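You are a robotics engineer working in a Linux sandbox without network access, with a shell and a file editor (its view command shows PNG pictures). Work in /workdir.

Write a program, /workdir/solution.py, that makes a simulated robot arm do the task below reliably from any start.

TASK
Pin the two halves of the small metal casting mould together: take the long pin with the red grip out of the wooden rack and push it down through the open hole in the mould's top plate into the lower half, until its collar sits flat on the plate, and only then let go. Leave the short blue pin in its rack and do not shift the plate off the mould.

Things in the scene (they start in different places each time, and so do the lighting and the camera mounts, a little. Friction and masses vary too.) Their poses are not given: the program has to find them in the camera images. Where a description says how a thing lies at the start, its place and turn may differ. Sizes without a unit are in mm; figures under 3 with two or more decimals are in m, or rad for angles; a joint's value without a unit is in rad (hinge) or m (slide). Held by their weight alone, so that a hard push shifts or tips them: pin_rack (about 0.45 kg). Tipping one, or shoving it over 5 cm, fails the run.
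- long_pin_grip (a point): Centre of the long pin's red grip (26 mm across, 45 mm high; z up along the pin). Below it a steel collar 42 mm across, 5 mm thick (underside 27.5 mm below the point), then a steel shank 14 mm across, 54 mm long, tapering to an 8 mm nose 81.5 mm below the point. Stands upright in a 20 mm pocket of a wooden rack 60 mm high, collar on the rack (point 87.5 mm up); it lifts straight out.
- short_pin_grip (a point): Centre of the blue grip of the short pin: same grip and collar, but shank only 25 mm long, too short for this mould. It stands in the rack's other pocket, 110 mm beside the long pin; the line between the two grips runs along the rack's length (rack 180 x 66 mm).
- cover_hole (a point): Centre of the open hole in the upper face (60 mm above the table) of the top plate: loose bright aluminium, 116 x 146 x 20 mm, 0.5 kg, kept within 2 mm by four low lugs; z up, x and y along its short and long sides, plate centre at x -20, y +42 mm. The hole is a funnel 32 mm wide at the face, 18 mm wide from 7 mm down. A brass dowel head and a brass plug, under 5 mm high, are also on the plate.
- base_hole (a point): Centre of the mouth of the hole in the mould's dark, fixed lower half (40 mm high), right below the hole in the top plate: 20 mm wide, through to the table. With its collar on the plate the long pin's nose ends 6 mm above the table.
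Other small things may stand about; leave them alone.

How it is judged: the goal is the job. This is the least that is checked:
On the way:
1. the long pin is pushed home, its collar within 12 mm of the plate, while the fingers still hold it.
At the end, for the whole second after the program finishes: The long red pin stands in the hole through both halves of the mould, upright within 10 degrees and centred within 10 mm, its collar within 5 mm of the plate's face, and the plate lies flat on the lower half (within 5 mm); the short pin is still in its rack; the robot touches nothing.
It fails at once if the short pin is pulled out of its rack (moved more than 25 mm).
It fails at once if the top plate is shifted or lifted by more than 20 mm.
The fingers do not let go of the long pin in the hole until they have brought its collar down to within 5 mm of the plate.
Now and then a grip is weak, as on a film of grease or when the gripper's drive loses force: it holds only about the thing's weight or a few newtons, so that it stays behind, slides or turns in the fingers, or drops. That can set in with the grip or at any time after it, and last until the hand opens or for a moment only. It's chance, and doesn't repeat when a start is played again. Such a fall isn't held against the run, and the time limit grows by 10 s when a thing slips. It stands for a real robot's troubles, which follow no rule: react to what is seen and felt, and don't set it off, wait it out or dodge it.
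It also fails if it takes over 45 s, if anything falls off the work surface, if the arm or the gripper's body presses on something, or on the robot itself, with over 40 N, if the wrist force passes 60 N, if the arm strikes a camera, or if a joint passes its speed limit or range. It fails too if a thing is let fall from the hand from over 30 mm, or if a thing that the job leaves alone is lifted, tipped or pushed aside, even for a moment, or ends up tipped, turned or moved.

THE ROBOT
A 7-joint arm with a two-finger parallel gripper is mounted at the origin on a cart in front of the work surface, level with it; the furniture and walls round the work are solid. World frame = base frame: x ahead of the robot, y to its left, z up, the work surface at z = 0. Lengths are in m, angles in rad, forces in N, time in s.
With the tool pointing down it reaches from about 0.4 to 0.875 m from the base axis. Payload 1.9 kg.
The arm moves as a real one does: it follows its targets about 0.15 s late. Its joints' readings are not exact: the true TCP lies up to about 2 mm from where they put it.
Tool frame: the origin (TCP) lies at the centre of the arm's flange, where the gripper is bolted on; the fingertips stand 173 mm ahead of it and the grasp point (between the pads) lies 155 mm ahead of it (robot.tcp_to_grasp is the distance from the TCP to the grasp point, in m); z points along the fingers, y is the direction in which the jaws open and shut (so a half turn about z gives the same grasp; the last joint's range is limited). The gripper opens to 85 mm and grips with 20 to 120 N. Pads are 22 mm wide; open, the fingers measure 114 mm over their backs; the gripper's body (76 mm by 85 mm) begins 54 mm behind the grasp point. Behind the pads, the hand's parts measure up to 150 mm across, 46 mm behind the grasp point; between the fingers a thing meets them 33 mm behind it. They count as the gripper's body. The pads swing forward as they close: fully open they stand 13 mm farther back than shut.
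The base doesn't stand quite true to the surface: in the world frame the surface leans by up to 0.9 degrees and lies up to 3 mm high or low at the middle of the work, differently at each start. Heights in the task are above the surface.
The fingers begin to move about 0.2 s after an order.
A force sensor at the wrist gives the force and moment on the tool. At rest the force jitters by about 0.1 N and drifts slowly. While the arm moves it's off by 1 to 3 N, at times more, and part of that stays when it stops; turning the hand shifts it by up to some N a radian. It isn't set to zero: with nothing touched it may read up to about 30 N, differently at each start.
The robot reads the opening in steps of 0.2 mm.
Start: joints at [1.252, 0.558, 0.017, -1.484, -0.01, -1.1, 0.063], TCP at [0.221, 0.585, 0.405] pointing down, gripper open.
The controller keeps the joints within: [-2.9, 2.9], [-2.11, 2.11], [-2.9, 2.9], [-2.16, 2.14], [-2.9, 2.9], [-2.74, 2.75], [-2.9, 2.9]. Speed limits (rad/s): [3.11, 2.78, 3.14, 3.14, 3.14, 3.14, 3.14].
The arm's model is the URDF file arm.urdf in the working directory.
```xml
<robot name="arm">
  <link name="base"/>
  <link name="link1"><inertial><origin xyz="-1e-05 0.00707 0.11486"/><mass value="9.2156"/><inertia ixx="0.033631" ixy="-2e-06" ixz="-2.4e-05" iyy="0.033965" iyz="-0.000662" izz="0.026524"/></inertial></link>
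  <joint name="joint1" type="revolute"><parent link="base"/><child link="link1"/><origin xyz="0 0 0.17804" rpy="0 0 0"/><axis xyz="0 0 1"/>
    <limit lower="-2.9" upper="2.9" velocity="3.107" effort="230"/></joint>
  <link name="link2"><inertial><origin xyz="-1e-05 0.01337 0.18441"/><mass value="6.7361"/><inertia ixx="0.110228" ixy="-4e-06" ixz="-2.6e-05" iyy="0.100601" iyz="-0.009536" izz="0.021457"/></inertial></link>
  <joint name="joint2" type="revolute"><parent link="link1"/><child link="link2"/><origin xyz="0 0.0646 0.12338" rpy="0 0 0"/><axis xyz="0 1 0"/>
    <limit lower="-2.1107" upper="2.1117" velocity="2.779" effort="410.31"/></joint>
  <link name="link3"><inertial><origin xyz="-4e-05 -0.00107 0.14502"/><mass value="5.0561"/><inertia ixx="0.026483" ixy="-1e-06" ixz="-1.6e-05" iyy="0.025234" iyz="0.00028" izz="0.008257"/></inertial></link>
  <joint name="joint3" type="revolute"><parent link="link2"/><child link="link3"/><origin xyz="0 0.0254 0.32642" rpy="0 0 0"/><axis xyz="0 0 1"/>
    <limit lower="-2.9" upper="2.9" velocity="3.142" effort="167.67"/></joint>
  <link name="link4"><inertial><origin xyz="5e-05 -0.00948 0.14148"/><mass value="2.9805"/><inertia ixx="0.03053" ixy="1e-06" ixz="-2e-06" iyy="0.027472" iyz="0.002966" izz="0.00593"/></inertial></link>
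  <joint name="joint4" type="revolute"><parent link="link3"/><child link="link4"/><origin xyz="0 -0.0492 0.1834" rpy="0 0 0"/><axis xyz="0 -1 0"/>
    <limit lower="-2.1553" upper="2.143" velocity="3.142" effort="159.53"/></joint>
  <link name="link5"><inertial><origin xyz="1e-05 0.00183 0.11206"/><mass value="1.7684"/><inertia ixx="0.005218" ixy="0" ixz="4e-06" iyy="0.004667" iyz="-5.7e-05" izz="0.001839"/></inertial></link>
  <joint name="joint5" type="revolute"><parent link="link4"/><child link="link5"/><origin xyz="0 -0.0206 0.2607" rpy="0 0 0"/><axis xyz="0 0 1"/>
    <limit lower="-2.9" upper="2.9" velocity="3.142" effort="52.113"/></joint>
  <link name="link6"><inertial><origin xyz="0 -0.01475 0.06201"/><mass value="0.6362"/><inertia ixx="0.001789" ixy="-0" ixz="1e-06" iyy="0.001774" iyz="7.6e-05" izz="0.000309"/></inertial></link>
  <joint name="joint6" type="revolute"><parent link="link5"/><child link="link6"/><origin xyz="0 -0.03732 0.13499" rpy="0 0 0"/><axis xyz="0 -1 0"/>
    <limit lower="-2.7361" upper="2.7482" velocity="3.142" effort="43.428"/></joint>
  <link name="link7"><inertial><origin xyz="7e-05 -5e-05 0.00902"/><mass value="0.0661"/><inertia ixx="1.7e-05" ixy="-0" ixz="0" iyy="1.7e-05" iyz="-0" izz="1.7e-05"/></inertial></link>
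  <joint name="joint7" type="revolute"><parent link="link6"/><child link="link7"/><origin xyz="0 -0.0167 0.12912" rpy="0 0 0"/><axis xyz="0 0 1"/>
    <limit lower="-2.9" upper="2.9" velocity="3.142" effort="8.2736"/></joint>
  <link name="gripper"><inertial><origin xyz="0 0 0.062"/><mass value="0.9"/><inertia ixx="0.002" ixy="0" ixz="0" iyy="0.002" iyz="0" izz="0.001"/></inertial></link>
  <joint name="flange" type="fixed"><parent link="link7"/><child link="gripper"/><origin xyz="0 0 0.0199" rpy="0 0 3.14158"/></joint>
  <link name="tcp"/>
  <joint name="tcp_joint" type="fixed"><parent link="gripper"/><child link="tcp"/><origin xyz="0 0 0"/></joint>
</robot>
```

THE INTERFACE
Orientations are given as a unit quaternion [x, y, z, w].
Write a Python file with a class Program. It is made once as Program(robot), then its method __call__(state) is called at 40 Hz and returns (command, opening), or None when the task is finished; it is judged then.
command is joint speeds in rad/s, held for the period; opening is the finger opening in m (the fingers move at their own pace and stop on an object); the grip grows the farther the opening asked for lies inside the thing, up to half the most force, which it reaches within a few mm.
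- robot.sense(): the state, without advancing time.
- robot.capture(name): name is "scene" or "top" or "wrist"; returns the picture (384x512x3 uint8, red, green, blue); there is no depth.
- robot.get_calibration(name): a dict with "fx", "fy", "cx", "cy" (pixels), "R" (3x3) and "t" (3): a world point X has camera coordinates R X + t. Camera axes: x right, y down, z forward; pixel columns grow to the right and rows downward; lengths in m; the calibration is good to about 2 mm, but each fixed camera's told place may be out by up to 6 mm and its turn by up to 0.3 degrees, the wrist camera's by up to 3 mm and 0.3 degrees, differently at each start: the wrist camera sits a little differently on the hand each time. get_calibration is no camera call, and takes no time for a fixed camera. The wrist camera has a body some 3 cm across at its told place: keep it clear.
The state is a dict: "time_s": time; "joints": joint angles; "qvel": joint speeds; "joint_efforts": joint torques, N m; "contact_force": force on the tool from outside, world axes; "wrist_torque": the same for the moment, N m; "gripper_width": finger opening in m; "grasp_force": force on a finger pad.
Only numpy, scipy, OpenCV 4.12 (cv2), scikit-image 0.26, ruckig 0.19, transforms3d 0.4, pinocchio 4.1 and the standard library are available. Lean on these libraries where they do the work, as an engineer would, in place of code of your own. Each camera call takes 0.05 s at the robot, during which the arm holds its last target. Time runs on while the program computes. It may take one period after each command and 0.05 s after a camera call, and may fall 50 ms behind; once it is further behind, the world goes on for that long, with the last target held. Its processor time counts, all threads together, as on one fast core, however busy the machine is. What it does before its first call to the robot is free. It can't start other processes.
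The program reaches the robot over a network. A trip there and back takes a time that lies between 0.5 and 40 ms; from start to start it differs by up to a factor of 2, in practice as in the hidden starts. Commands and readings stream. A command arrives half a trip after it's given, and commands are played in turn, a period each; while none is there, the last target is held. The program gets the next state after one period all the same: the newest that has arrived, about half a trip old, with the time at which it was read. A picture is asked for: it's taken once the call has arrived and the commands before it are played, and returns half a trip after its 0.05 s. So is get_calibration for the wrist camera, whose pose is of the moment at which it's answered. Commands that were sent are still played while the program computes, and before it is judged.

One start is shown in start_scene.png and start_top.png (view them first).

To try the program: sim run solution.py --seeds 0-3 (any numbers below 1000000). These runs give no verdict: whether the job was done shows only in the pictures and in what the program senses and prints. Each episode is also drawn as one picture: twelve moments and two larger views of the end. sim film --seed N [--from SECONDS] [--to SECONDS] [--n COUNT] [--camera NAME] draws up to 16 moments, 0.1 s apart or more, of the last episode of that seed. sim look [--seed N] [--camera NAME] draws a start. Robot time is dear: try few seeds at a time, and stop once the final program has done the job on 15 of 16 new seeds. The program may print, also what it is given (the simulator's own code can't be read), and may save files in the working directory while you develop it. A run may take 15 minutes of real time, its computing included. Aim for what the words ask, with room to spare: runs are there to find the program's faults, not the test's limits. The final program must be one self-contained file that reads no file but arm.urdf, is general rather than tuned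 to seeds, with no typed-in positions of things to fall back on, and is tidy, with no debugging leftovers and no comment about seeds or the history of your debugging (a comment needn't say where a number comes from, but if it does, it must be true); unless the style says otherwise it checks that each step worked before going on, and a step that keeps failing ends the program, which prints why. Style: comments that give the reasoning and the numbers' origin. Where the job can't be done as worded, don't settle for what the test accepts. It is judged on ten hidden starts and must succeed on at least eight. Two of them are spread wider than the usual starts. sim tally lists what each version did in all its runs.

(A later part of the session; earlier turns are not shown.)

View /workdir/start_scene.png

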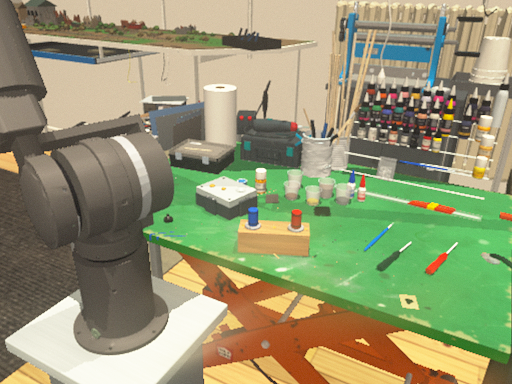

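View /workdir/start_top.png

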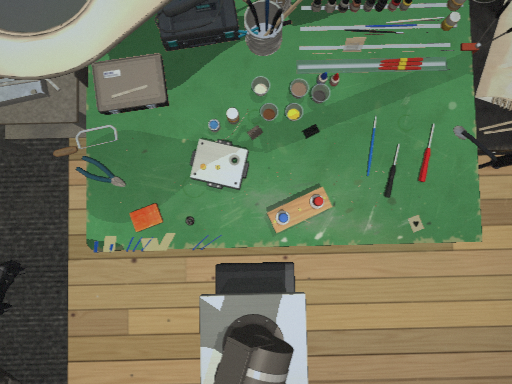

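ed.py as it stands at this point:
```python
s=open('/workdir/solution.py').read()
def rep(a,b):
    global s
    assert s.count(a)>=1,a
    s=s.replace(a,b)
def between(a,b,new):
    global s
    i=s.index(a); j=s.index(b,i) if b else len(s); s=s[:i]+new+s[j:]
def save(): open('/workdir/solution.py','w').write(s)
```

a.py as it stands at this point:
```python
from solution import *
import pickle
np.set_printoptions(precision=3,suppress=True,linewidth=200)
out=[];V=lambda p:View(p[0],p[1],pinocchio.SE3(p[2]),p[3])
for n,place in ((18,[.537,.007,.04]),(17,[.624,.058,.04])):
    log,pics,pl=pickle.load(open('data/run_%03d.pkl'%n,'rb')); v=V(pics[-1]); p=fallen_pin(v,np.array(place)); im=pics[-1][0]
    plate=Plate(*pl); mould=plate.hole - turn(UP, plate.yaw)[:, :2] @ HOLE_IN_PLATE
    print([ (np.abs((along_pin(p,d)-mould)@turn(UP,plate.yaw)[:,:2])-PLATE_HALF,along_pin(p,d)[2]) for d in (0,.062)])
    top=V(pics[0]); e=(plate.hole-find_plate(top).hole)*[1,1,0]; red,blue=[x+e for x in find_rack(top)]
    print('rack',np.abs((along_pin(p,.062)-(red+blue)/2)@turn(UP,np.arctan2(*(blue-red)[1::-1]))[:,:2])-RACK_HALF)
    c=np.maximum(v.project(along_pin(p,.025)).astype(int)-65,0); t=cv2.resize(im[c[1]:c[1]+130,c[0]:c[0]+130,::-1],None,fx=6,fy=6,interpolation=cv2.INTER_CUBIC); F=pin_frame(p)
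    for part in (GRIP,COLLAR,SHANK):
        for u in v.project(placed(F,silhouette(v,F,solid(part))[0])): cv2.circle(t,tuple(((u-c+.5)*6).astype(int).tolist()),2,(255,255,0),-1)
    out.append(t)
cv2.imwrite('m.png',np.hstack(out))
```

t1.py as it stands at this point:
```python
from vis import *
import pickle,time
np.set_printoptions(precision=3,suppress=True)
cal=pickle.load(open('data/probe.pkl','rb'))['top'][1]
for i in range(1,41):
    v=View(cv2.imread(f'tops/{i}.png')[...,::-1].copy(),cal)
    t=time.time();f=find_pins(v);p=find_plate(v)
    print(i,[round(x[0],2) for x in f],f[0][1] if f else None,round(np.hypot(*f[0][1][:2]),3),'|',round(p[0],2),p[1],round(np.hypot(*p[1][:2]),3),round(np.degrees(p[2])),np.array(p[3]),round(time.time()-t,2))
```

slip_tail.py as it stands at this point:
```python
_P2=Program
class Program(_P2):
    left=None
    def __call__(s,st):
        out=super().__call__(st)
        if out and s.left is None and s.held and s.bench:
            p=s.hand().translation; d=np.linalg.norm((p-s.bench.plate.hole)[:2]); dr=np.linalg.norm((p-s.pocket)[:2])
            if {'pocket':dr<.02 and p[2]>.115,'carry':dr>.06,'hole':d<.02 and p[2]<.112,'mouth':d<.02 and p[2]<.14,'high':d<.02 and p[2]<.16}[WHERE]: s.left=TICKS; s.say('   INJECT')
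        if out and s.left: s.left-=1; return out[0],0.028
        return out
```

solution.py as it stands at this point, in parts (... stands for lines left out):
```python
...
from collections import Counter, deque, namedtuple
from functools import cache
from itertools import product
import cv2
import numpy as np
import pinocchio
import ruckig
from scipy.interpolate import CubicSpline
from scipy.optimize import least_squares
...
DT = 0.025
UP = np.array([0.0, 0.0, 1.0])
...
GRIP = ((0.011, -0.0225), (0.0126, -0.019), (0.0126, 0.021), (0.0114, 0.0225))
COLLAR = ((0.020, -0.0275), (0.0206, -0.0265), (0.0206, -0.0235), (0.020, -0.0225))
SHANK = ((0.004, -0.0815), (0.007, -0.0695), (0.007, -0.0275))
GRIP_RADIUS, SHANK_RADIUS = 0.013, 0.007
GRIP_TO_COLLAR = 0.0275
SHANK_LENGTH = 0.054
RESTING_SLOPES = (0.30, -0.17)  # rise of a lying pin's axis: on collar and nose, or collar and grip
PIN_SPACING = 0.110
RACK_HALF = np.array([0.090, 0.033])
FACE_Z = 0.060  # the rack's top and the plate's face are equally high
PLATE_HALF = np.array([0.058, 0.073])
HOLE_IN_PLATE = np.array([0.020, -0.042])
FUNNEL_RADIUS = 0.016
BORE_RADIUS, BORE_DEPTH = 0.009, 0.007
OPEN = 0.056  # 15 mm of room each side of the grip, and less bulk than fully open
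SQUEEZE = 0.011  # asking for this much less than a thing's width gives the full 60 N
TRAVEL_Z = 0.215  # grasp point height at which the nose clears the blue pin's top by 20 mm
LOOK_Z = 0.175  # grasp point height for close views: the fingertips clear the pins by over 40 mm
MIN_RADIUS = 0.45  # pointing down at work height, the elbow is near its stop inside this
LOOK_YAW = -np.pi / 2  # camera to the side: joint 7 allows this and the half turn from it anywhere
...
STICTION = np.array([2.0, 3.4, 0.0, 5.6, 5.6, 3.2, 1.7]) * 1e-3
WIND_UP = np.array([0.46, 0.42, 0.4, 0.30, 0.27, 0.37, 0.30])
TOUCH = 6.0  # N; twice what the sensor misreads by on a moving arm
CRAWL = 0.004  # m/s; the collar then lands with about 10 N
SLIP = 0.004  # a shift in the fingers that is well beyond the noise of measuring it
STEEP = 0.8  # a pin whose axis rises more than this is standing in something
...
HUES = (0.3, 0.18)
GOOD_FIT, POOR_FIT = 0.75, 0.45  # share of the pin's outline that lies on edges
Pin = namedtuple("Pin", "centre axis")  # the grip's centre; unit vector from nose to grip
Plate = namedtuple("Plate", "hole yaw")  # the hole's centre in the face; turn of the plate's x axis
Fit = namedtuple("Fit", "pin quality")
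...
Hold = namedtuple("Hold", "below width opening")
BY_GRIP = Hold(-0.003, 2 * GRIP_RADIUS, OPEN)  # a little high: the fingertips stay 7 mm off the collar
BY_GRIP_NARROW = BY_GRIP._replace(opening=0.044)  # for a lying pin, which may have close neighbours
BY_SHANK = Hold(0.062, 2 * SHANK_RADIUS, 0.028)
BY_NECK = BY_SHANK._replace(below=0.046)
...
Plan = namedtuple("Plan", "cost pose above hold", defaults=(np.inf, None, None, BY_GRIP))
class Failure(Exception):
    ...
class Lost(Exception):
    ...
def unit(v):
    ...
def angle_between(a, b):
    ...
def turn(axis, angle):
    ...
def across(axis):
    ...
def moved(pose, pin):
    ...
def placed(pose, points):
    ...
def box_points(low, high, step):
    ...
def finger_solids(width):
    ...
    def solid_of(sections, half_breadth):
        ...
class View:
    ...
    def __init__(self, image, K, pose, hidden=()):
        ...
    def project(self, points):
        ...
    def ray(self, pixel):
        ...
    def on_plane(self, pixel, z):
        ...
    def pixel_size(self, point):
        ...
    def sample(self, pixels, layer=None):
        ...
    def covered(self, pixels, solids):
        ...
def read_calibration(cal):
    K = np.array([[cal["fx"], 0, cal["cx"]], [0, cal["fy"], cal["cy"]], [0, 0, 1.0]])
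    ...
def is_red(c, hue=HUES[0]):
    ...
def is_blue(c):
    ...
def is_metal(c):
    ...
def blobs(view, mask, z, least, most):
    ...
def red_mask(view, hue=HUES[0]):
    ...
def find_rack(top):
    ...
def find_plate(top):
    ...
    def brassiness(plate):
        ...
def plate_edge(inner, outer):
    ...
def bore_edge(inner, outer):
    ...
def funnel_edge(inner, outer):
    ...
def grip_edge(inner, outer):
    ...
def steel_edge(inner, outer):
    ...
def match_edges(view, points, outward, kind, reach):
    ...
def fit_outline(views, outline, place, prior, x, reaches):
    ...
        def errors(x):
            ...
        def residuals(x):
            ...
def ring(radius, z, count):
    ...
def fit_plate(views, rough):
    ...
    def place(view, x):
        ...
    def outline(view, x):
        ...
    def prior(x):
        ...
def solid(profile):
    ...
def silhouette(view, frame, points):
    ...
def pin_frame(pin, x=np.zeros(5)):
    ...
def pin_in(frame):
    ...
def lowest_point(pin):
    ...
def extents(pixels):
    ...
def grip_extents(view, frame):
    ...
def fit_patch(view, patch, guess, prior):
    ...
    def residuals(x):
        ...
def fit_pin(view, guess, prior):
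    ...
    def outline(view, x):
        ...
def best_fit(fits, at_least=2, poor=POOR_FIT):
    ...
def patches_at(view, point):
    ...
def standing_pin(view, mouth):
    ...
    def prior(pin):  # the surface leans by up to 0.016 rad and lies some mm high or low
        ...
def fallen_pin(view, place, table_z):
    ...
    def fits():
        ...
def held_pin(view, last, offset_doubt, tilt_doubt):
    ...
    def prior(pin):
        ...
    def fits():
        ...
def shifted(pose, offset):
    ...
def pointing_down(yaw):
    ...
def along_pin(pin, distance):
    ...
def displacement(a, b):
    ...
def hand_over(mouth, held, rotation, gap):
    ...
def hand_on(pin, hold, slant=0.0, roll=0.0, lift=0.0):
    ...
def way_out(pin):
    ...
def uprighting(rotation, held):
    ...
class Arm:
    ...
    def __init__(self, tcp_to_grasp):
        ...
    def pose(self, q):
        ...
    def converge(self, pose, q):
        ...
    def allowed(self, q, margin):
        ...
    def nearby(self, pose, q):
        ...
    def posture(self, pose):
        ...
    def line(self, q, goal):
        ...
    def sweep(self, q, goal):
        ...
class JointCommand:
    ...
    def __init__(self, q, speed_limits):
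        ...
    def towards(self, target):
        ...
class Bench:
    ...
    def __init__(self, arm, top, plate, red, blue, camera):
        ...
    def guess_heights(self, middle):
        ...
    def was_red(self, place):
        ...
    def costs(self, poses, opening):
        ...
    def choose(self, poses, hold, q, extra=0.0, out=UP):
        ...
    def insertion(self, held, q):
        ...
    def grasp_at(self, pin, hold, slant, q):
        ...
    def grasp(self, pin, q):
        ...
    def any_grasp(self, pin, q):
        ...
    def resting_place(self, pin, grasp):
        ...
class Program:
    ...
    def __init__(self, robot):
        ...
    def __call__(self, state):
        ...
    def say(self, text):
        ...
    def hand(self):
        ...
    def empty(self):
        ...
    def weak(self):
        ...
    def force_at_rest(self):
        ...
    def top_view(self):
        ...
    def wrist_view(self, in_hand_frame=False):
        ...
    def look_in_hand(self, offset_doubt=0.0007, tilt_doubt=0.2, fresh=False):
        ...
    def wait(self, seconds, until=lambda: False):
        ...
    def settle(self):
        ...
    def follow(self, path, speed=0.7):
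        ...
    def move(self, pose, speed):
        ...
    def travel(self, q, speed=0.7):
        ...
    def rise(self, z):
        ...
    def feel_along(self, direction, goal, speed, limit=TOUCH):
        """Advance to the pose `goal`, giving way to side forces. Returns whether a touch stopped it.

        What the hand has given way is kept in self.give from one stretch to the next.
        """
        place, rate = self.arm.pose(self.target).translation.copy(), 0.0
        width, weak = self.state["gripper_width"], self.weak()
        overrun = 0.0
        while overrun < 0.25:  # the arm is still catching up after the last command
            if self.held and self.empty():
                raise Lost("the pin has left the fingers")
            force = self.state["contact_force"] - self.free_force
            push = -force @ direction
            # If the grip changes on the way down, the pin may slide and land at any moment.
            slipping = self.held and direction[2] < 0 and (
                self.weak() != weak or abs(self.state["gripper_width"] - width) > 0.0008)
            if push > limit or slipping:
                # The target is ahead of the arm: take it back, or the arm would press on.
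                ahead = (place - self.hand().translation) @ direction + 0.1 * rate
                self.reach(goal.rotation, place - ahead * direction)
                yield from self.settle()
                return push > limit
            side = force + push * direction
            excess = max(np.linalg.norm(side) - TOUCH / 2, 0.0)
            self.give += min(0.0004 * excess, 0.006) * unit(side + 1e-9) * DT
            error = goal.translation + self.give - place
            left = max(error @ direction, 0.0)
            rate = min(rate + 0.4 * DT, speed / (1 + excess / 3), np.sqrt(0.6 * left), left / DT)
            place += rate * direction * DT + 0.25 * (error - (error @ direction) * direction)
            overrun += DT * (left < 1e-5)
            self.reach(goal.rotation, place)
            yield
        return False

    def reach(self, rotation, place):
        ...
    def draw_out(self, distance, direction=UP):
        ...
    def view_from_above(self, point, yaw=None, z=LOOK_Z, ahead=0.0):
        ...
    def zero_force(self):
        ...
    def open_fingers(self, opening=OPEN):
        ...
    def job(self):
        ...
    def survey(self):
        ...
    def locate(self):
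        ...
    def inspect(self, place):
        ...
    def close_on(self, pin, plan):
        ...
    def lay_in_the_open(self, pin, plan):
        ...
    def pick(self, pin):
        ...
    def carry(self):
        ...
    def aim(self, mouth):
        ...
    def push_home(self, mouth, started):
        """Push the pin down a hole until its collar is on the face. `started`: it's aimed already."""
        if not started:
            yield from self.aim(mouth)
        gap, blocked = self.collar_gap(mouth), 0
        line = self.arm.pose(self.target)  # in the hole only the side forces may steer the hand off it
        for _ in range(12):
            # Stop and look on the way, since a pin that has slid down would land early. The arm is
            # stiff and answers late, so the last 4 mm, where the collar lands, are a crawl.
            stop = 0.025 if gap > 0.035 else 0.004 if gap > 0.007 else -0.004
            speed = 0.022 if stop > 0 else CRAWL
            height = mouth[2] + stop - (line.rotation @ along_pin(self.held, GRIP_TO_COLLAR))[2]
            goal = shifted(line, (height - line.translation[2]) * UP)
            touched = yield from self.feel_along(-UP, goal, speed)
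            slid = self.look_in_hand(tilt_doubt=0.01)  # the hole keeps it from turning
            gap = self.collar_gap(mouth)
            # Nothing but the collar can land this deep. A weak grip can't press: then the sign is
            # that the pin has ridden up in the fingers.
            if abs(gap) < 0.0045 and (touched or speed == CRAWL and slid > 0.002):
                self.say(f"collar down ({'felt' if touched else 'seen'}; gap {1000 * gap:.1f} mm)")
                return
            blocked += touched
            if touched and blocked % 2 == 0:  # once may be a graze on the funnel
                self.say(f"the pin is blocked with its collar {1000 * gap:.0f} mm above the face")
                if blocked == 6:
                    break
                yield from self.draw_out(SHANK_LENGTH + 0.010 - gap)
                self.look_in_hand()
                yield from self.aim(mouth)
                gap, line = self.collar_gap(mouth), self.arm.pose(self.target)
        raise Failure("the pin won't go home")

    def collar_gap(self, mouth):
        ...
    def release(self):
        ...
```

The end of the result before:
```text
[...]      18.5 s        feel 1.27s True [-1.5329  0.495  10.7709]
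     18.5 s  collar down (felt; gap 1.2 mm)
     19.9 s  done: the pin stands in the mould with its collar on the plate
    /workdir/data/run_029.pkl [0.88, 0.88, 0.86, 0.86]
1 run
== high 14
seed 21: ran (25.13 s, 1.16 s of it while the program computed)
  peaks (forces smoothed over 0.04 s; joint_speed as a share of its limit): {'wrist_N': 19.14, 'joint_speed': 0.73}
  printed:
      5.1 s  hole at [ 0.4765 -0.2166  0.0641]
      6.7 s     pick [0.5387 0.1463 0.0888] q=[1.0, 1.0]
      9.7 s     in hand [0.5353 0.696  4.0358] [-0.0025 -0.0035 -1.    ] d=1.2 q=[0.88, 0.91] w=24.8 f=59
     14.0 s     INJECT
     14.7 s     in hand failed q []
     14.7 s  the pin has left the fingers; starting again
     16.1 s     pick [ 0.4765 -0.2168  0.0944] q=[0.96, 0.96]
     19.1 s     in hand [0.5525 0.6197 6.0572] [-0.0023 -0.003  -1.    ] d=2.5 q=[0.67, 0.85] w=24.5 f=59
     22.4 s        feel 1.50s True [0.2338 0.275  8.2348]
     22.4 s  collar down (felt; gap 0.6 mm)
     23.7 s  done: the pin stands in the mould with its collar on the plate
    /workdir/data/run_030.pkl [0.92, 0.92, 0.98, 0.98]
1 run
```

```bash
cd /workdir; python - <<'E'
from ed import *
rep('''                # The target is ahead of the arm: take it back, or the arm would press on.
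                ahead = (place - self.hand().translation) @ direction + 0.1 * rate
''','''                # The target is ahead of the arm: take it back, or the arm would press on. The faster,
                # the farther; from a crawl it stays 0.3 mm ahead, which keeps the contact.
                ahead = (place - self.hand().translation) @ direction + 0.1 * (rate - CRAWL) - 0.0003
''')
between("            # Nothing but the collar can land","                self.say(f\"the pin is blocked",'''            # Nothing but the collar can land this deep. A weak grip can't press: then the sign is
            # that the pin has ridden up in the fingers.
            down = abs(gap) < 0.0045
            if down and speed == CRAWL and (touched or slid > 0.002):
                self.say(f"collar down ({'felt' if touched else 'seen'}; gap {1000 * gap:.1f} mm)")
                return
            if touched and not down:
                blocked += 1
                if blocked % 2:  # once may be a graze on the funnel
                    continue
''')
save()
E
(cat solution.py dbg_tail.py; echo "WHERE='mouth'; TICKS=9999"; sed "s/0.028/0.0259/; s/if out and s.left:/if s.left and s.opening>.04: s.left=0\n        if out and s.left:/" slip_tail.py) > slip.py; sim run slip.py --seeds 22 | grep -v "grasp cost\|drawn"
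for s in $(seq 41 100); do f=$(sim look --seed $s --camera top | awk '{print $2}'); mv $f tops/$s.png; done
cat > t8.py <<'E'
from solution import *
import pickle
cal=pickle.load(open('data/probe.pkl','rb'))['top'][1]; out=[];Y=[]
for i in range(1,101):
    im=cv2.imread(f'tops/{i}.png'); v=View(im[...,::-1].copy(),*read_calibration(cal)); r=find_rack(v);p=find_plate(v)
    if not r or not p: print('FAIL',i); continue
    Y.append(round(np.degrees(p.yaw)))
    for x in (p.hole,r[0]):
        u=v.project(x); out.append(cv2.resize(cv2.getRectSubPix(im,(24,24),tuple(u.tolist())),(60,60)))
print(min(Y),max(Y)); cv2.imwrite('m.png',np.vstack([np.hstack(out[i*20:i*20+20]) for i in range(len(out)//20)]))
E
python t8.py
```

View /workdir/m.png

```bash
cd /workdir; cat -n solution.py | sed -n 1,560p
```

```bash
cd /workdir; cat -n solution.py | sed -n 560,900p
```

```bash
cd /workdir; cat -n solution.py | sed -n '900,$p'
```

```text
seed 22: ran (22.52 s, 1.18 s of it while the program computed)
  peaks (forces smoothed over 0.04 s; joint_speed as a share of its limit): {'wrist_N': 16.13, 'joint_speed': 0.73}
  printed:
      5.0 s  hole at [0.5451 0.032  0.0578]
      6.5 s     pick [ 0.4853 -0.2153  0.0859] q=[0.9, 0.9]
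      9.6 s     in hand [0.2454 0.583  3.1424] [-0.0007  0.0026 -1.    ] d=1.0 q=[0.92, 0.92] w=24.8 f=59
     10.8 s     in hand [0.2454 0.583  3.1424] [-0.0007  0.0026 -1.    ] d=0.0 q=[0.98, 0.98] w=24.8 f=59
     11.5 s     in hand [0.2454 0.583  3.1424] [-0.0007  0.0026 -1.    ] d=0.0 q=[0.98, 0.98] w=24.8 f=59
     12.6 s     in hand [0.2454 0.583  3.1424] [-0.0007  0.0026 -1.    ] d=0.0 q=[0.97, 0.97] w=24.8 f=59
     13.5 s     in hand [0.2454 0.583  3.1424] [-0.0007  0.0026 -1.    ] d=0.0 q=[0.99, 0.96] w=24.8 f=59
     14.5 s     INJECT
     15.2 s     in hand [0.2454 0.583  3.1424] [-0.0007  0.0026 -1.    ] d=0.0 q=[0.95, 0.94] w=25.9 f=2
     16.6 s     in hand [0.2454 0.583  3.1424] [-0.0007  0.0026 -1.    ] d=0.0 q=[0.93, 0.92] w=25.9 f=2
     17.9 s     in hand [0.2454 0.583  3.1424] [-0.0007  0.0026 -1.    ] d=0.0 q=[0.9, 0.9] w=25.9 f=2
     19.7 s        feel 1.77s True [-0.5979  0.8249  8.8132]
     19.8 s     in hand [0.2454 0.583  3.1424] [-0.0007  0.0026 -1.    ] d=0.0 q=[0.88, 0.88] w=25.9 f=3
     19.8 s  collar down (felt; gap -0.4 mm)
     21.1 s  done: the pin stands in the mould with its collar on the plate
    /workdir/data/run_031.pkl [0.88, 0.88, 0.98, 0.98]
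1 run
-30 24
```

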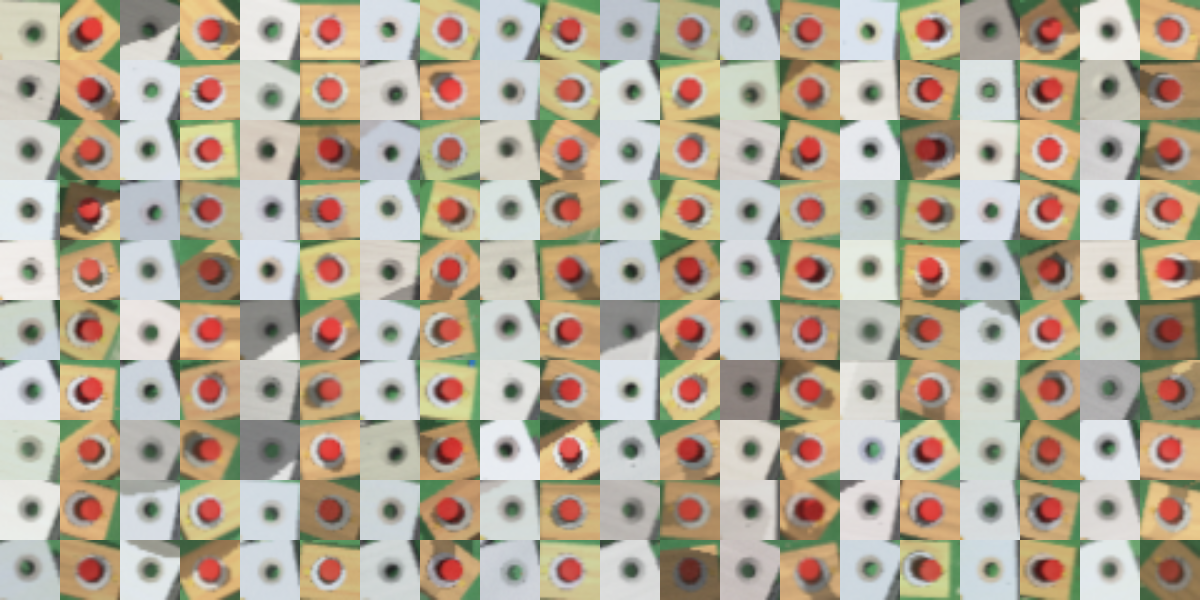

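```text
     1	"""Pin the halves of the casting mould together with the long red pin.
     2	
     3	The top camera finds the rack and the mould roughly. The wrist camera then measures the hole and
     4	the pin by fitting their known outlines to the picture, and keeps measuring how the pin sits in the
     5	fingers, so that a slip is seen and allowed for. The pin goes in under force control and is let go
     6	only when its collar is both felt and seen to be down. A pin that falls is looked for and picked up.
     7	
     8	Lengths are in m. Sizes of the things and of the hand are those of the task description. The "hand
     9	frame" is the tool frame moved forward to the grasp point.
    10	"""
    11	from collections import Counter, deque, namedtuple
    12	from functools import cache
    13	from itertools import product
    14	
    15	import cv2
    16	import numpy as np
    17	import pinocchio
    18	import ruckig
    19	from scipy.interpolate import CubicSpline
    20	from scipy.optimize import least_squares
    21	
    22	cv2.setNumThreads(1)  # all threads' processor time is charged, so more of them gain nothing
    23	
    24	DT = 0.025
    25	UP = np.array([0.0, 0.0, 1.0])
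    26	
    27	# The pin's parts as (radius, height above the grip's centre) profiles. The chamfers aren't in the
    28	# description; they were fitted to wrist pictures.
    29	GRIP = ((0.011, -0.0225), (0.0126, -0.019), (0.0126, 0.021), (0.0114, 0.0225))
    30	COLLAR = ((0.020, -0.0275), (0.0206, -0.0265), (0.0206, -0.0235), (0.020, -0.0225))
    31	SHANK = ((0.004, -0.0815), (0.007, -0.0695), (0.007, -0.0275))
    32	GRIP_RADIUS, SHANK_RADIUS = 0.013, 0.007
    33	GRIP_TO_COLLAR = 0.0275
    34	SHANK_LENGTH = 0.054
    35	RESTING_SLOPES = (0.30, -0.17)  # rise of a lying pin's axis: on collar and nose, or collar and grip
    36	PIN_SPACING = 0.110
    37	RACK_HALF = np.array([0.090, 0.033])
    38	FACE_Z = 0.060  # the rack's top and the plate's face are equally high
    39	PLATE_HALF = np.array([0.058, 0.073])
    40	HOLE_IN_PLATE = np.array([0.020, -0.042])
    41	FUNNEL_RADIUS = 0.016
    42	BORE_RADIUS, BORE_DEPTH = 0.009, 0.007
    43	
    44	OPEN = 0.056  # 15 mm of room each side of the grip, and less bulk than fully open
    45	SQUEEZE = 0.011  # asking for this much less than a thing's width gives the full 60 N
    46	
    47	TRAVEL_Z = 0.215  # grasp point height at which the nose clears the blue pin's top by 20 mm
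    48	LOOK_Z = 0.175  # grasp point height for close views: the fingertips clear the pins by over 40 mm
    49	MIN_RADIUS = 0.45  # pointing down at work height, the elbow is near its stop inside this
    50	LOOK_YAW = -np.pi / 2  # camera to the side: joint 7 allows this and the half turn from it anywhere
    51	
    52	# On reversing, a joint stands still until its controller's integrator has swung over its dry
    53	# friction, which throws the hand up to 7 mm off a vertical line. These are about 85% of the friction
    54	# (as an angle error, rad) and the integrators' time constants (s), both fitted to logged moves.
    55	STICTION = np.array([2.0, 3.4, 0.0, 5.6, 5.6, 3.2, 1.7]) * 1e-3
    56	WIND_UP = np.array([0.46, 0.42, 0.4, 0.30, 0.27, 0.37, 0.30])
    57	
    58	TOUCH = 6.0  # N; twice what the sensor misreads by on a moving arm
    59	CRAWL = 0.004  # m/s; the collar then lands with about 10 N
    60	SLIP = 0.004  # a shift in the fingers that is well beyond the noise of measuring it
    61	STEEP = 0.8  # a pin whose axis rises more than this is standing in something
    62	# Limits of hue (0 red, 1 yellow). The grip was seen at up to 0.2, orange things from 0.2, wood at
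    63	# 0.4 or more: the first limit keeps all of the grip, the second parts it from orange behind it.
    64	HUES = (0.3, 0.18)
    65	GOOD_FIT, POOR_FIT = 0.75, 0.45  # share of the pin's outline that lies on edges
    66	
    67	Pin = namedtuple("Pin", "centre axis")  # the grip's centre; unit vector from nose to grip
    68	Plate = namedtuple("Plate", "hole yaw")  # the hole's centre in the face; turn of the plate's x axis
    69	Fit = namedtuple("Fit", "pin quality")
    70	# Where on the pin the fingers close: how far below the grip's centre, on what width, from what opening.
    71	Hold = namedtuple("Hold", "below width opening")
    72	BY_GRIP = Hold(-0.003, 2 * GRIP_RADIUS, OPEN)  # a little high: the fingertips stay 7 mm off the collar
    73	BY_GRIP_NARROW = BY_GRIP._replace(opening=0.044)  # for a lying pin, which may have close neighbours
    74	BY_SHANK = Hold(0.062, 2 * SHANK_RADIUS, 0.028)
    75	BY_NECK = BY_SHANK._replace(below=0.046)
    76	# A hand pose near the bench, and the joints that have the hand above it at travel height.
    77	Plan = namedtuple("Plan", "cost pose above hold", defaults=(np.inf, None, None, BY_GRIP))
    78	
    79	
    80	class Failure(Exception):
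    81	    """A step failed for good; the program ends."""
    82	
    83	
    84	class Lost(Exception):
    85	    """The pin isn't in the fingers and has to be found and picked up again."""
    86	
    87	
    88	def unit(v):
    89	    return v / np.linalg.norm(v, axis=-1, keepdims=True)
    90	
    91	
    92	def angle_between(a, b):
    93	    return np.arccos(np.clip(a @ b, -1.0, 1.0))
    94	
    95	
    96	def turn(axis, angle):
    97	    return pinocchio.exp3(np.asarray(axis, float) * angle)
    98	
    99	
   100	def across(axis):
   101	    """Two unit vectors square to axis and to each other; the first is level."""
   102	    first = unit(np.cross(UP, axis)) if abs(axis[2]) < 0.9 else unit(np.cross([0, 1.0, 0], axis))
   103	    return first, np.cross(axis, first)
   104	
   105	
   106	def moved(pose, pin):
   107	    return Pin(pose.act(pin.centre), pose.rotation @ pin.axis)
   108	
   109	
   110	def placed(pose, points):
   111	    return points @ pose.rotation.T + pose.translation
   112	
   113	
   114	def box_points(low, high, step):
   115	    """A lattice that fills a box, corners included."""
   116	    ticks = [np.linspace(a, b, 1 + int(np.ceil((b - a) / step))) for a, b in zip(low, high)]
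   117	    return np.stack(np.meshgrid(*ticks), -1).reshape(-1, 3)
   118	
   119	
   120	def finger_solids(width):
   121	    """Both fingers, and the wider links behind them, as point sets in the hand frame."""
   122	    def solid_of(sections, half_breadth):
   123	        return np.vstack([box_points([-half_breadth, width / 2, z], [half_breadth, width / 2 + out, z], 0.012)
   124	                          for z, out in sections])
   125	
   126	    # (place along z, thickness). A finger is (114 - 85) / 2 thick and the link that moves with it
   127	    # reaches (150 - 85) / 2; the tapers and the links' breadth are read off the wrist pictures.
   128	    pad = solid_of(((0.018, 0.008), (0.006, 0.0145), (-0.012, 0.0145), (-0.030, 0.0145)), 0.011)
   129	    link = solid_of(((-0.026, 0.016), (-0.033, 0.0325), (-0.054, 0.0325)), 0.018)
   130	    return [pad, pad * [1, -1, 1], link, link * [1, -1, 1]]
   131	
   132	
   133	# ---------------------------------------------------------------------------------------- vision
   134	
   135	class View:
   136	    """A picture with its camera's pose; `hidden` lists point sets whose hulls cover part of it."""
   137	
   138	    def __init__(self, image, K, pose, hidden=()):
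   139	        self.image = image.astype(np.float32)
   140	        self.K, self.pose, self.hidden = K, pose, hidden
   141	        self.eye = pose.translation.copy()
   142	        self.matrix = K @ pose.rotation.T
   143	
   144	    def project(self, points):
   145	        p = (points - self.eye) @ self.matrix.T
   146	        return p[..., :2] / p[..., 2:]
   147	
   148	    def ray(self, pixel):
   149	        return unit(np.linalg.solve(self.matrix, [pixel[0], pixel[1], 1.0]))
   150	
   151	    def on_plane(self, pixel, z):
   152	        ray = self.ray(pixel)
   153	        return self.eye + ray * (z - self.eye[2]) / ray[2]
   154	
   155	    def pixel_size(self, point):
   156	        return (self.matrix @ (point - self.eye))[2] / self.K[0, 0]
   157	
   158	    def sample(self, pixels, layer=None):
   159	        """Values at a 2-d array of pixel positions; zero outside the picture."""
   160	        return cv2.remap(self.image if layer is None else layer, pixels.astype(np.float32), None,
   161	                         cv2.INTER_LINEAR)
   162	
   163	    def covered(self, pixels, solids):
   164	        """Which pixels lie in, or within 2 px of, the outline of one of these convex solids."""
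   165	        inside = np.zeros(len(pixels), bool)
   166	        for points in solids:
   167	            hull = cv2.convexHull(self.project(points).astype(np.float32))
   168	            inside |= [cv2.pointPolygonTest(hull, (u, v), True) > -2 for u, v in pixels.tolist()]
   169	        return inside
   170	
   171	
   172	def read_calibration(cal):
   173	    K = np.array([[cal["fx"], 0, cal["cx"]], [0, cal["fy"], cal["cy"]], [0, 0, 1.0]])
   174	    return K, pinocchio.SE3(np.asarray(cal["R"], float), np.asarray(cal["t"], float)).inverse()
   175	
   176	
   177	# Colours are judged by ratios, because hard shadows fall across everything.
   178	def is_red(c, hue=HUES[0]):
   179	    r, g, b = np.moveaxis(c, -1, 0)
   180	    return (r - np.maximum(g, b) > 0.4 * (r + 10)) & (g - b < hue * (r - b))
   181	
   182	
   183	def is_blue(c):
   184	    return c[..., 2] - c[..., :2].max(-1) > 0.2 * (c[..., 2] + 10)
   185	
   186	
   187	def is_metal(c):
   188	    return (np.ptp(c, axis=-1) < 0.3 * c.max(-1)) & (c.max(-1) > 35)
   189	
   190	
   191	def blobs(view, mask, z, least, most):
   192	    """(place at height z, pixels) of the patches that cover least..most times a grip's end face."""
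   193	    _, labels, stats, centres = cv2.connectedComponentsWithStats(mask.astype(np.uint8))
   194	    found = []
   195	    for i in 1 + np.flatnonzero(stats[1:, cv2.CC_STAT_AREA] > 8):
   196	        place = view.on_plane(centres[i], z)
   197	        area = stats[i, cv2.CC_STAT_AREA] * view.pixel_size(place) ** 2
   198	        if least < area / (np.pi * GRIP_RADIUS ** 2) < most:
   199	            found.append((place, np.argwhere(labels == i)[:, ::-1].astype(float)))
   200	    return found
   201	
   202	
   203	def red_mask(view, hue=HUES[0]):
   204	    """Red pixels, with the two thin dark rings round the grip closed over."""
   205	    kernel = cv2.getStructuringElement(cv2.MORPH_ELLIPSE, (7, 7))
   206	    mask = cv2.medianBlur(is_red(view.image, hue).astype(np.uint8), 3)
   207	    return cv2.morphologyEx(mask, cv2.MORPH_CLOSE, kernel)
   208	
   209	
   210	def find_rack(top):
   211	    """Rough places of the red and the blue grip: the pair 110 mm apart with wood between."""
   212	    z = FACE_Z + GRIP_TO_COLLAR + 0.015  # from above, it's mostly the grips' tops that show
   213	    best, pair = 0.5, None
   214	    blues = blobs(top, is_blue(top.image), z, 0.3, 3.0)
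   215	    for red, _ in blobs(top, is_red(top.image), z, 0.3, 3.0):
   216	        for blue, _ in blues:
   217	            misfit = abs(np.linalg.norm(blue - red) - PIN_SPACING)
   218	            if misfit > 0.015:
   219	                continue
   220	            between = (red + blue) / 2 * [1, 1, 0] + box_points(
   221	                [-0.016, -0.016, FACE_Z], [0.016, 0.016, FACE_Z], 0.004)
   222	            r, g, b = top.sample(top.project(between)[None])[0].T
   223	            score = np.mean((r > 0.9 * g) & (r > 1.2 * b)) - 10 * misfit
   224	            if score > best:
   225	                best, pair = score, (red, blue)
   226	    return pair
   227	
   228	
   229	def find_plate(top):
   230	    """Rough pose of the plate: the grey 116 x 146 rectangle that's brighter than all 4 surrounds."""
   231	    step = 0.003  # about one pixel of the top camera
   232	    layers = np.dstack([is_metal(top.image), np.log(top.image.min(-1) + 10)]).astype(np.float32)
   233	    reach = 0.5  # searched all round the middle of the arm's range
   234	    grid = box_points([-reach, -reach, FACE_Z], [reach, reach, FACE_Z], step)
   235	    grid = grid.reshape(-1, round(np.sqrt(len(grid))), 3)
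   236	    nx, ny = np.round(PLATE_HALF / step).astype(int)
   237	    best, centre, yaw = 0.15, None, None  # the plate scores about 0.3 to 0.65
   238	    for angle in np.radians(np.arange(-90, 90, 6)):
   239	        points = grid @ turn(UP, angle).T + [0.6, 0, 0]
   240	        metal, light = cv2.split(top.sample(top.project(points), layers))
   241	        sides = []
   242	        for axis, half, strip in ((1, nx, (1, 2 * ny - 5)), (0, ny, (2 * nx - 5, 1))):
   243	            mean = cv2.blur(light, strip)
   244	            sides += [np.roll(mean, s * (half - 2), axis) - np.roll(mean, s * (half + 2), axis)
   245	                      for s in (1, -1)]
   246	        score = np.clip(np.min(sides, 0), 0, 1) * cv2.blur(metal, (2 * nx - 1, 2 * ny - 1)) ** 2
   247	        _, peak, _, (i, j) = cv2.minMaxLoc(cv2.blur(score, (3, 3)))
   248	        if peak > best:
   249	            best, centre, yaw = peak, points[j, i], angle
   250	    if centre is None:
   251	        return None
   252	
   253	    # The rectangle leaves two places for the hole. The wrong one has the brass plug.
   254	    def brassiness(plate):
   255	        patch = plate.hole + box_points([-0.012, -0.012, 0], [0.012, 0.012, 0], 0.002)
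   256	        c = top.sample(top.project(patch)[None])[0]
   257	        return np.mean((2 * c[:, 0] - c[:, 1] - c[:, 2]) / (c.max(-1) + 10))
   258	
   259	    return min((Plate(centre + turn(UP, a)[:, :2] @ HOLE_IN_PLATE, a) for a in (yaw, yaw + np.pi)),
   260	               key=brassiness)
   261	
   262	
   263	# What the colours just inside and just outside each kind of edge must be.
   264	def plate_edge(inner, outer):
   265	    return is_metal(inner) & (inner.min(-1) > 1.15 * outer.min(-1))
   266	
   267	
   268	def bore_edge(inner, outer):
   269	    return plate_edge(outer, inner)
   270	
   271	
   272	def funnel_edge(inner, outer):
   273	    return is_metal(inner) & is_metal(outer)
   274	
   275	
   276	def grip_edge(inner, outer):
   277	    return is_red(inner) & ~is_red(outer, HUES[1])
   278	
   279	
   280	def steel_edge(inner, outer):
   281	    return ~is_red(inner) & ~is_red(outer)
   282	
   283	
   284	def match_edges(view, points, outward, kind, reach):
   285	    """Look for an edge within `reach` px of each outline point, along the outline's normal.
   286	
   287	    Returns which points found one, where (pixels), the normals there, and how many were in view.
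   288	    """
   289	    pixels = view.project(points)
   290	    normals = unit(view.project(points + 1e-4 * outward) - pixels)
   291	    offsets = np.arange(-reach - 2, reach + 2.1, 0.5)
   292	    profile = view.sample(pixels[:, None] + offsets[:, None] * normals[:, None])
   293	    inner, outer = profile[:, :-8], profile[:, 8:]
   294	    slope = np.linalg.norm(profile[:, 2:] - profile[:, :-2], axis=-1)
   295	    before, here, after = slope[:, 2:-4], slope[:, 3:-3], slope[:, 4:-2]
   296	    contrast = here / (np.linalg.norm(inner + outer, axis=-1) / 2 + 30)
   297	    offsets = offsets[4:-4]
   298	    # Contrast is capped so that a shadow's edge can't outbid a fainter, nearer true edge.
   299	    merit = np.minimum(contrast, 0.25) * np.exp(-(offsets / reach) ** 2)
   300	    merit *= (here >= before) & (here > after) & (contrast > 0.04) & kind(inner, outer)
   301	    at = np.arange(len(points)), merit.argmax(1)
   302	    bend = np.maximum(2 * here[at] - before[at] - after[at], 1e-6)
   303	    shift = offsets[at[1]] + 0.25 * (after[at] - before[at]) / bend  # the parabola's peak
   304	    height, width = view.image.shape[:2]
   305	    margin = reach + 3
   306	    in_view = np.all((pixels > margin) & (pixels < [width - margin, height - margin]), 1)
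   307	    in_view &= ~view.covered(pixels, view.hidden)
   308	    found = in_view & (merit[at] > 0)
   309	    return found, (pixels + shift[:, None] * normals)[found], normals[found], in_view.sum()
   310	
   311	
   312	def fit_outline(views, outline, place, prior, x, reaches):
   313	    """Fit parameters x so that a thing's outline lies on the edges in the pictures.
   314	
   315	    outline(view, x) lists (points, outward, kind) in the thing's own frame; place(view, x) is that
   316	    frame; prior(x) gives further residuals, in standard deviations. Returns x and, for each kind
   317	    of edge, the share of the points in view that lie within 1 px of one.
   318	    """
   319	    for reach in reaches:
   320	        matches, in_view = [], Counter()
   321	        for view in views:
   322	            frame = place(view, x)
   323	            for points, outward, kind in outline(view, x):
   324	                if len(points):
   325	                    found, pixels, normals, count = match_edges(
   326	                        view, placed(frame, points), outward @ frame.rotation.T, kind, reach)
   327	                    matches.append((view, points[found], pixels, normals, kind))
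   328	                    in_view[kind] += count
   329	
   330	        def errors(x):
   331	            frames = {view: place(view, x) for view in views}
   332	            return [np.sum(normals * (view.project(placed(frames[view], points)) - pixels), 1)
   333	                    for view, points, pixels, normals, _ in matches]
   334	
   335	        def residuals(x):
   336	            e = np.concatenate(errors(x))
   337	            scale = reach / 4  # Cauchy loss on the edges only: some matches are to other things
   338	            return np.r_[np.sign(e) * scale * np.sqrt(np.log1p((e / scale) ** 2)), prior(x)]
   339	
   340	        x = least_squares(residuals, x, x_scale="jac", ftol=1e-3, max_nfev=12).x
   341	    support = Counter()
   342	    for match, e in zip(matches, errors(x)):
   343	        support[match[4]] += np.sum(np.abs(e) < 1) / max(in_view[match[4]], 20)
   344	    return x, support
   345	
   346	
   347	@cache
   348	def ring(radius, z, count):
   349	    a = np.linspace(0, 2 * np.pi, count, endpoint=False)
   350	    outward = np.c_[np.cos(a), np.sin(a), 0 * a]
   351	    return radius * outward + z * UP, outward
   352	
   353	
   354	def fit_plate(views, rough):
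   355	    """The plate's pose from wrist views, and the sideways error of that camera's told place.
   356	
   357	    The views are a half turn of the hand apart, so that the camera's error shifts the plate in
   358	    opposite directions and can be told from the plate's place. Returns None if the fit is poor.
   359	    """
   360	    def place(view, x):
   361	        error = view.pose.rotation[:, :2] @ x[4:6] * [1, 1, 0]
   362	        return pinocchio.SE3(turn(UP, x[3]), x[:3] - error)
   363	
   364	    def outline(view, x):
   365	        eye = place(view, x).actInv(view.eye)
   366	        parts = [(*ring(FUNNEL_RADIUS, 0, 40), funnel_edge),
   367	                 (*ring(BORE_RADIUS, -BORE_DEPTH, 24), bore_edge)]
   368	        for outward in np.array([[1.0, 0, 0], [-1, 0, 0], [0, 1, 0], [0, -1, 0]]):
   369	            along = np.cross(UP, outward)
   370	            middle = outward * np.r_[PLATE_HALF, 0] - np.r_[HOLE_IN_PLATE, 0]
   371	            if (eye - middle) @ outward < 0:  # otherwise the plate's side shows and blurs the edge
   372	                points = middle + np.outer(np.linspace(-0.95, 0.95, 40), along * np.r_[PLATE_HALF, 0])
   373	                parts.append((points, np.tile(outward, (40, 1)), plate_edge))
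   374	        return parts
   375	
   376	    def prior(x):
   377	        return np.r_[(x[2] - FACE_Z) / 0.005, x[4:6] / 0.003]
   378	
   379	    # The top camera may be 14 mm out (6 mm and 0.3 degrees at 1.4 m), too far for edge matching,
   380	    # so first try a lattice of poses for the most edge contrast.
   381	    x = np.r_[rough.hole, rough.yaw, 0, 0]
   382	    shifts = box_points([-0.024, -0.024, 0], [0.024, 0.024, 0], 0.002)
   383	    yaws = rough.yaw + np.radians(np.arange(-10, 10.1, 2))
   384	    score = np.zeros((len(yaws), len(shifts)))
   385	    for view in views:
   386	        light = cv2.blur(np.log(view.image.min(-1) + 10), (5, 5))
   387	        sides = [part for part in outline(view, x) if part[2] is plate_edge]
   388	        points, outward = (np.vstack([part[i][::3] for part in sides]) for i in (0, 1))
   389	        for row, yaw in zip(score, yaws):
   390	            inner, outer = (view.sample(view.project(
   391	                rough.hole + shifts[:, None] + (points + s * outward) @ turn(UP, yaw).T), light)
   392	                for s in (-0.005, 0.005))
   393	            row += np.sum(np.clip(inner - outer, 0, 0.7) * (outer > 0), 1)
   394	    i, j = np.unravel_index(score.argmax(), score.shape)
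   395	    x[:4] = *(rough.hole + shifts[j]), yaws[i]
   396	
   397	    x, support = fit_outline(views, outline, place, prior, x, (10, 6, 3, 2))
   398	    if support[plate_edge] < 0.5 or max(support[funnel_edge], support[bore_edge]) < 0.4:
   399	        return None
   400	    return Plate(x[:3], x[3]), views[0].pose.rotation[:, :2] @ x[4:6] * [1, 1, 0]
   401	
   402	
   403	@cache
   404	def solid(profile):
   405	    return np.vstack([ring(radius, z, 48)[0] for radius, z in profile])
   406	
   407	
   408	def silhouette(view, frame, points):
   409	    """Points every 3 px or so round a convex solid's outline, with outward directions.
   410	
   411	    Both are in the solid's own frame.
   412	    """
   413	    pixels = view.project(placed(frame, points))
   414	    hull = cv2.convexHull(pixels.astype(np.float32), returnPoints=False)[:, 0]
   415	    hull = np.r_[hull, hull[0]]
   416	    edges = np.diff(pixels[hull], axis=0)
   417	    arc = np.r_[0, np.cumsum(np.linalg.norm(edges, axis=1))]
   418	    stations = np.arange(0, arc[-1], 3.0)
   419	    tangents = unit(edges[np.searchsorted(arc, stations, "right") - 1])
   420	    outward = (tangents[:, ::-1] * [1, -1]) @ view.pose.rotation[:, :2].T @ frame.rotation
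   421	    return np.column_stack([np.interp(stations, arc, c) for c in points[hull].T]), outward
   422	
   423	
   424	def pin_frame(pin, x=np.zeros(5)):
   425	    """The frame of `pin` after a shift by x[:3] and a tilt by x[3:]; z runs along the pin."""
   426	    base = np.column_stack([*across(pin.axis), pin.axis])
   427	    return pinocchio.SE3(base @ pinocchio.exp3(np.array([x[3], x[4], 0])), pin.centre + x[:3])
   428	
   429	
   430	def pin_in(frame):
   431	    return Pin(frame.translation.copy(), frame.rotation[:, 2].copy())
   432	
   433	
   434	def lowest_point(pin):
   435	    return min(placed(pin_frame(pin), solid(part))[:, 2].min() for part in (GRIP, COLLAR, SHANK))
   436	
   437	
   438	def extents(pixels):
   439	    """How far a patch of pixels reaches in each of 24 directions."""
   440	    return (pixels @ ring(1, 0, 24)[1][:, :2].T).max(0)
   441	
   442	
   443	def grip_extents(view, frame):
   444	    return extents(view.project(placed(frame, solid(GRIP))))
   445	
   446	
   447	def fit_patch(view, patch, guess, prior):
   448	    """A rough pin pose from the extents of its red patch; works from far off.
   449	
   450	    prior(pin) gives residuals for what is known besides.
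   451	    """
   452	    seen = extents(patch)
   453	
   454	    def residuals(x):
   455	        frame = pin_frame(guess, x)
   456	        return np.r_[grip_extents(view, frame) - seen, prior(pin_in(frame))]
   457	
   458	    x = least_squares(residuals, np.zeros(5), x_scale=[1e-3] * 3 + [0.03] * 2, loss="soft_l1",
   459	                      ftol=1e-3, max_nfev=25).x
   460	    return pin_in(pin_frame(guess, x))
   461	
   462	
   463	def fit_pin(view, guess, prior):
   464	    """Refine a pin pose on the edges of grip, collar and shank."""
   465	    grip, collar, shank = solid(GRIP), solid(COLLAR), solid(SHANK)
   466	
   467	    def outline(view, x):
   468	        frame = pin_frame(guess, x)
   469	        from_nose = frame.actInv(view.eye)[2] < GRIP[0][1]
   470	        parts = []
   471	        for part, kind, others in ((grip, grip_edge, [collar] if from_nose else []),
   472	                                   (collar, steel_edge, [grip, shank]),
   473	                                   (shank, steel_edge, [grip, collar])):
   474	            points, outward = silhouette(view, frame, part)
   475	            keep = ~view.covered(view.project(placed(frame, points)),
   476	                                 [placed(frame, other) for other in others])
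   477	            parts.append((points[keep], outward[keep], kind))
   478	        return parts
   479	
   480	    x, support = fit_outline([view], outline, lambda _, x: pin_frame(guess, x),
   481	                             lambda x: prior(pin_in(pin_frame(guess, x))), np.zeros(5), (4, 2))
   482	    # The red edge is the surer one; the steel's tells which way round a lying pin is.
   483	    return Fit(pin_in(pin_frame(guess, x)), 0.7 * support[grip_edge] + 0.3 * support[steel_edge])
   484	
   485	
   486	def best_fit(fits, at_least=2, poor=POOR_FIT):
   487	    """The pin of the best of some fits, or None if all are poor.
   488	
   489	    Several are compared, since a wrong pose can look fair; after that a good one ends the search.
   490	    """
   491	    best = Fit(None, poor)
   492	    for count, fit in enumerate(fits, 1):
   493	        best = max(best, fit, key=lambda f: f.quality)
   494	        if count >= at_least and best.quality > GOOD_FIT:
   495	            break
   496	    return best.pin
   497	
   498	
   499	def patches_at(view, point):
   500	    """For each hue limit, the pixels of the red patch nearest to `point`, if within 60 mm."""
   501	    for hue in HUES:
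   502	        found = [(np.linalg.norm(place - point), pixels)
   503	                 for place, pixels in blobs(view, red_mask(view, hue), point[2], 0.2, 8.0)]
   504	        distance, pixels = min(found, key=lambda f: f[0], default=(np.inf, None))
   505	        if distance < 0.06:
   506	            yield pixels
   507	
   508	
   509	def standing_pin(view, mouth):
   510	    """The pin, if it stands upright with its collar down in the hole whose mouth is about there."""
   511	    guess = Pin(mouth + GRIP_TO_COLLAR * UP, UP)
   512	
   513	    def prior(pin):  # the surface leans by up to 0.016 rad and lies some mm high or low
   514	        return np.r_[pin.axis[:2] / 0.01, (pin.centre[2] - guess.centre[2]) / 0.004]
   515	
   516	    pin = best_fit(fit_pin(view, fit_patch(view, patch, guess, prior), prior)
   517	                   for patch in patches_at(view, guess.centre))
   518	    if pin and abs(pin.centre[2] - guess.centre[2]) < 0.010 and angle_between(pin.axis, UP) < 0.08:
   519	        return Pin(pin.centre, UP)
   520	    return None
   521	
   522	
   523	def fallen_pin(view, place, table_z):
   524	    """The pin in any pose near `place`."""
   525	    def fits():
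   526	        for patch in patches_at(view, place):
   527	            spots = np.array([view.on_plane(pixel, place[2]) for pixel in patch[::5]])
   528	            # The red patch gives the pin's heading, but neither which end is which nor the slope.
   529	            heading = np.linalg.eigh(np.cov(spots[:, :2].T))[1][:, 1]
   530	            for axis in [UP] + [np.r_[sign * heading * np.sqrt(1 - slope ** 2), slope]
   531	                                for slope in (*RESTING_SLOPES, 0.7) for sign in (1, -1)]:
   532	                rough = fit_patch(view, patch, Pin(spots.mean(0), axis),
   533	                                  lambda pin: [(pin.axis[2] - axis[2]) / 0.05])
   534	                yield fit_pin(view, rough, lambda pin: [])
   535	
   536	    pin = best_fit(fits(), at_least=7, poor=0.62)  # with nothing else known, ask for more
   537	    if pin is None:
   538	        return None
   539	    # One picture leaves the height some mm in doubt, and so does the lean of the table. If the pin
   540	    # seems to rest on the table, split the difference and give it the slope it must then have.
   541	    slope = min(RESTING_SLOPES, key=lambda s: abs(s - pin.axis[2]))
   542	    if abs(lowest_point(pin) - table_z) < 0.015 and abs(pin.axis[2] - slope) < 0.2:
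   543	        z = (lowest_point(pin) + table_z) / 2
   544	        return fit_pin(view, pin, lambda p: [(lowest_point(p) - z) / 0.001, (p.axis[2] - slope) / 0.01]).pin
   545	    return pin
   546	
   547	
   548	def held_pin(view, last, offset_doubt, tilt_doubt):
   549	    """The pin between the fingers, in the hand frame, given where it was last seen.
   550	
   551	    One picture tells a shift along the line of sight only poorly from a tilt, so the fit leans on
   552	    the last pose: by the two doubts, which plain evidence of a slip can still overrule.
   553	    """
   554	    square = np.cross([0, 1, 0], last.axis)
   555	
   556	    def prior(pin):
   557	        changes = np.array([(pin.centre - last.centre) @ square / offset_doubt,
   558	                            pin.axis @ square / tilt_doubt])
   559	        # The pads fix it in the direction of the jaws.
   560	        return np.r_[pin.centre[1] / 0.001, pin.axis[1] / 0.01, 4 * np.tanh(changes / 4)]
```

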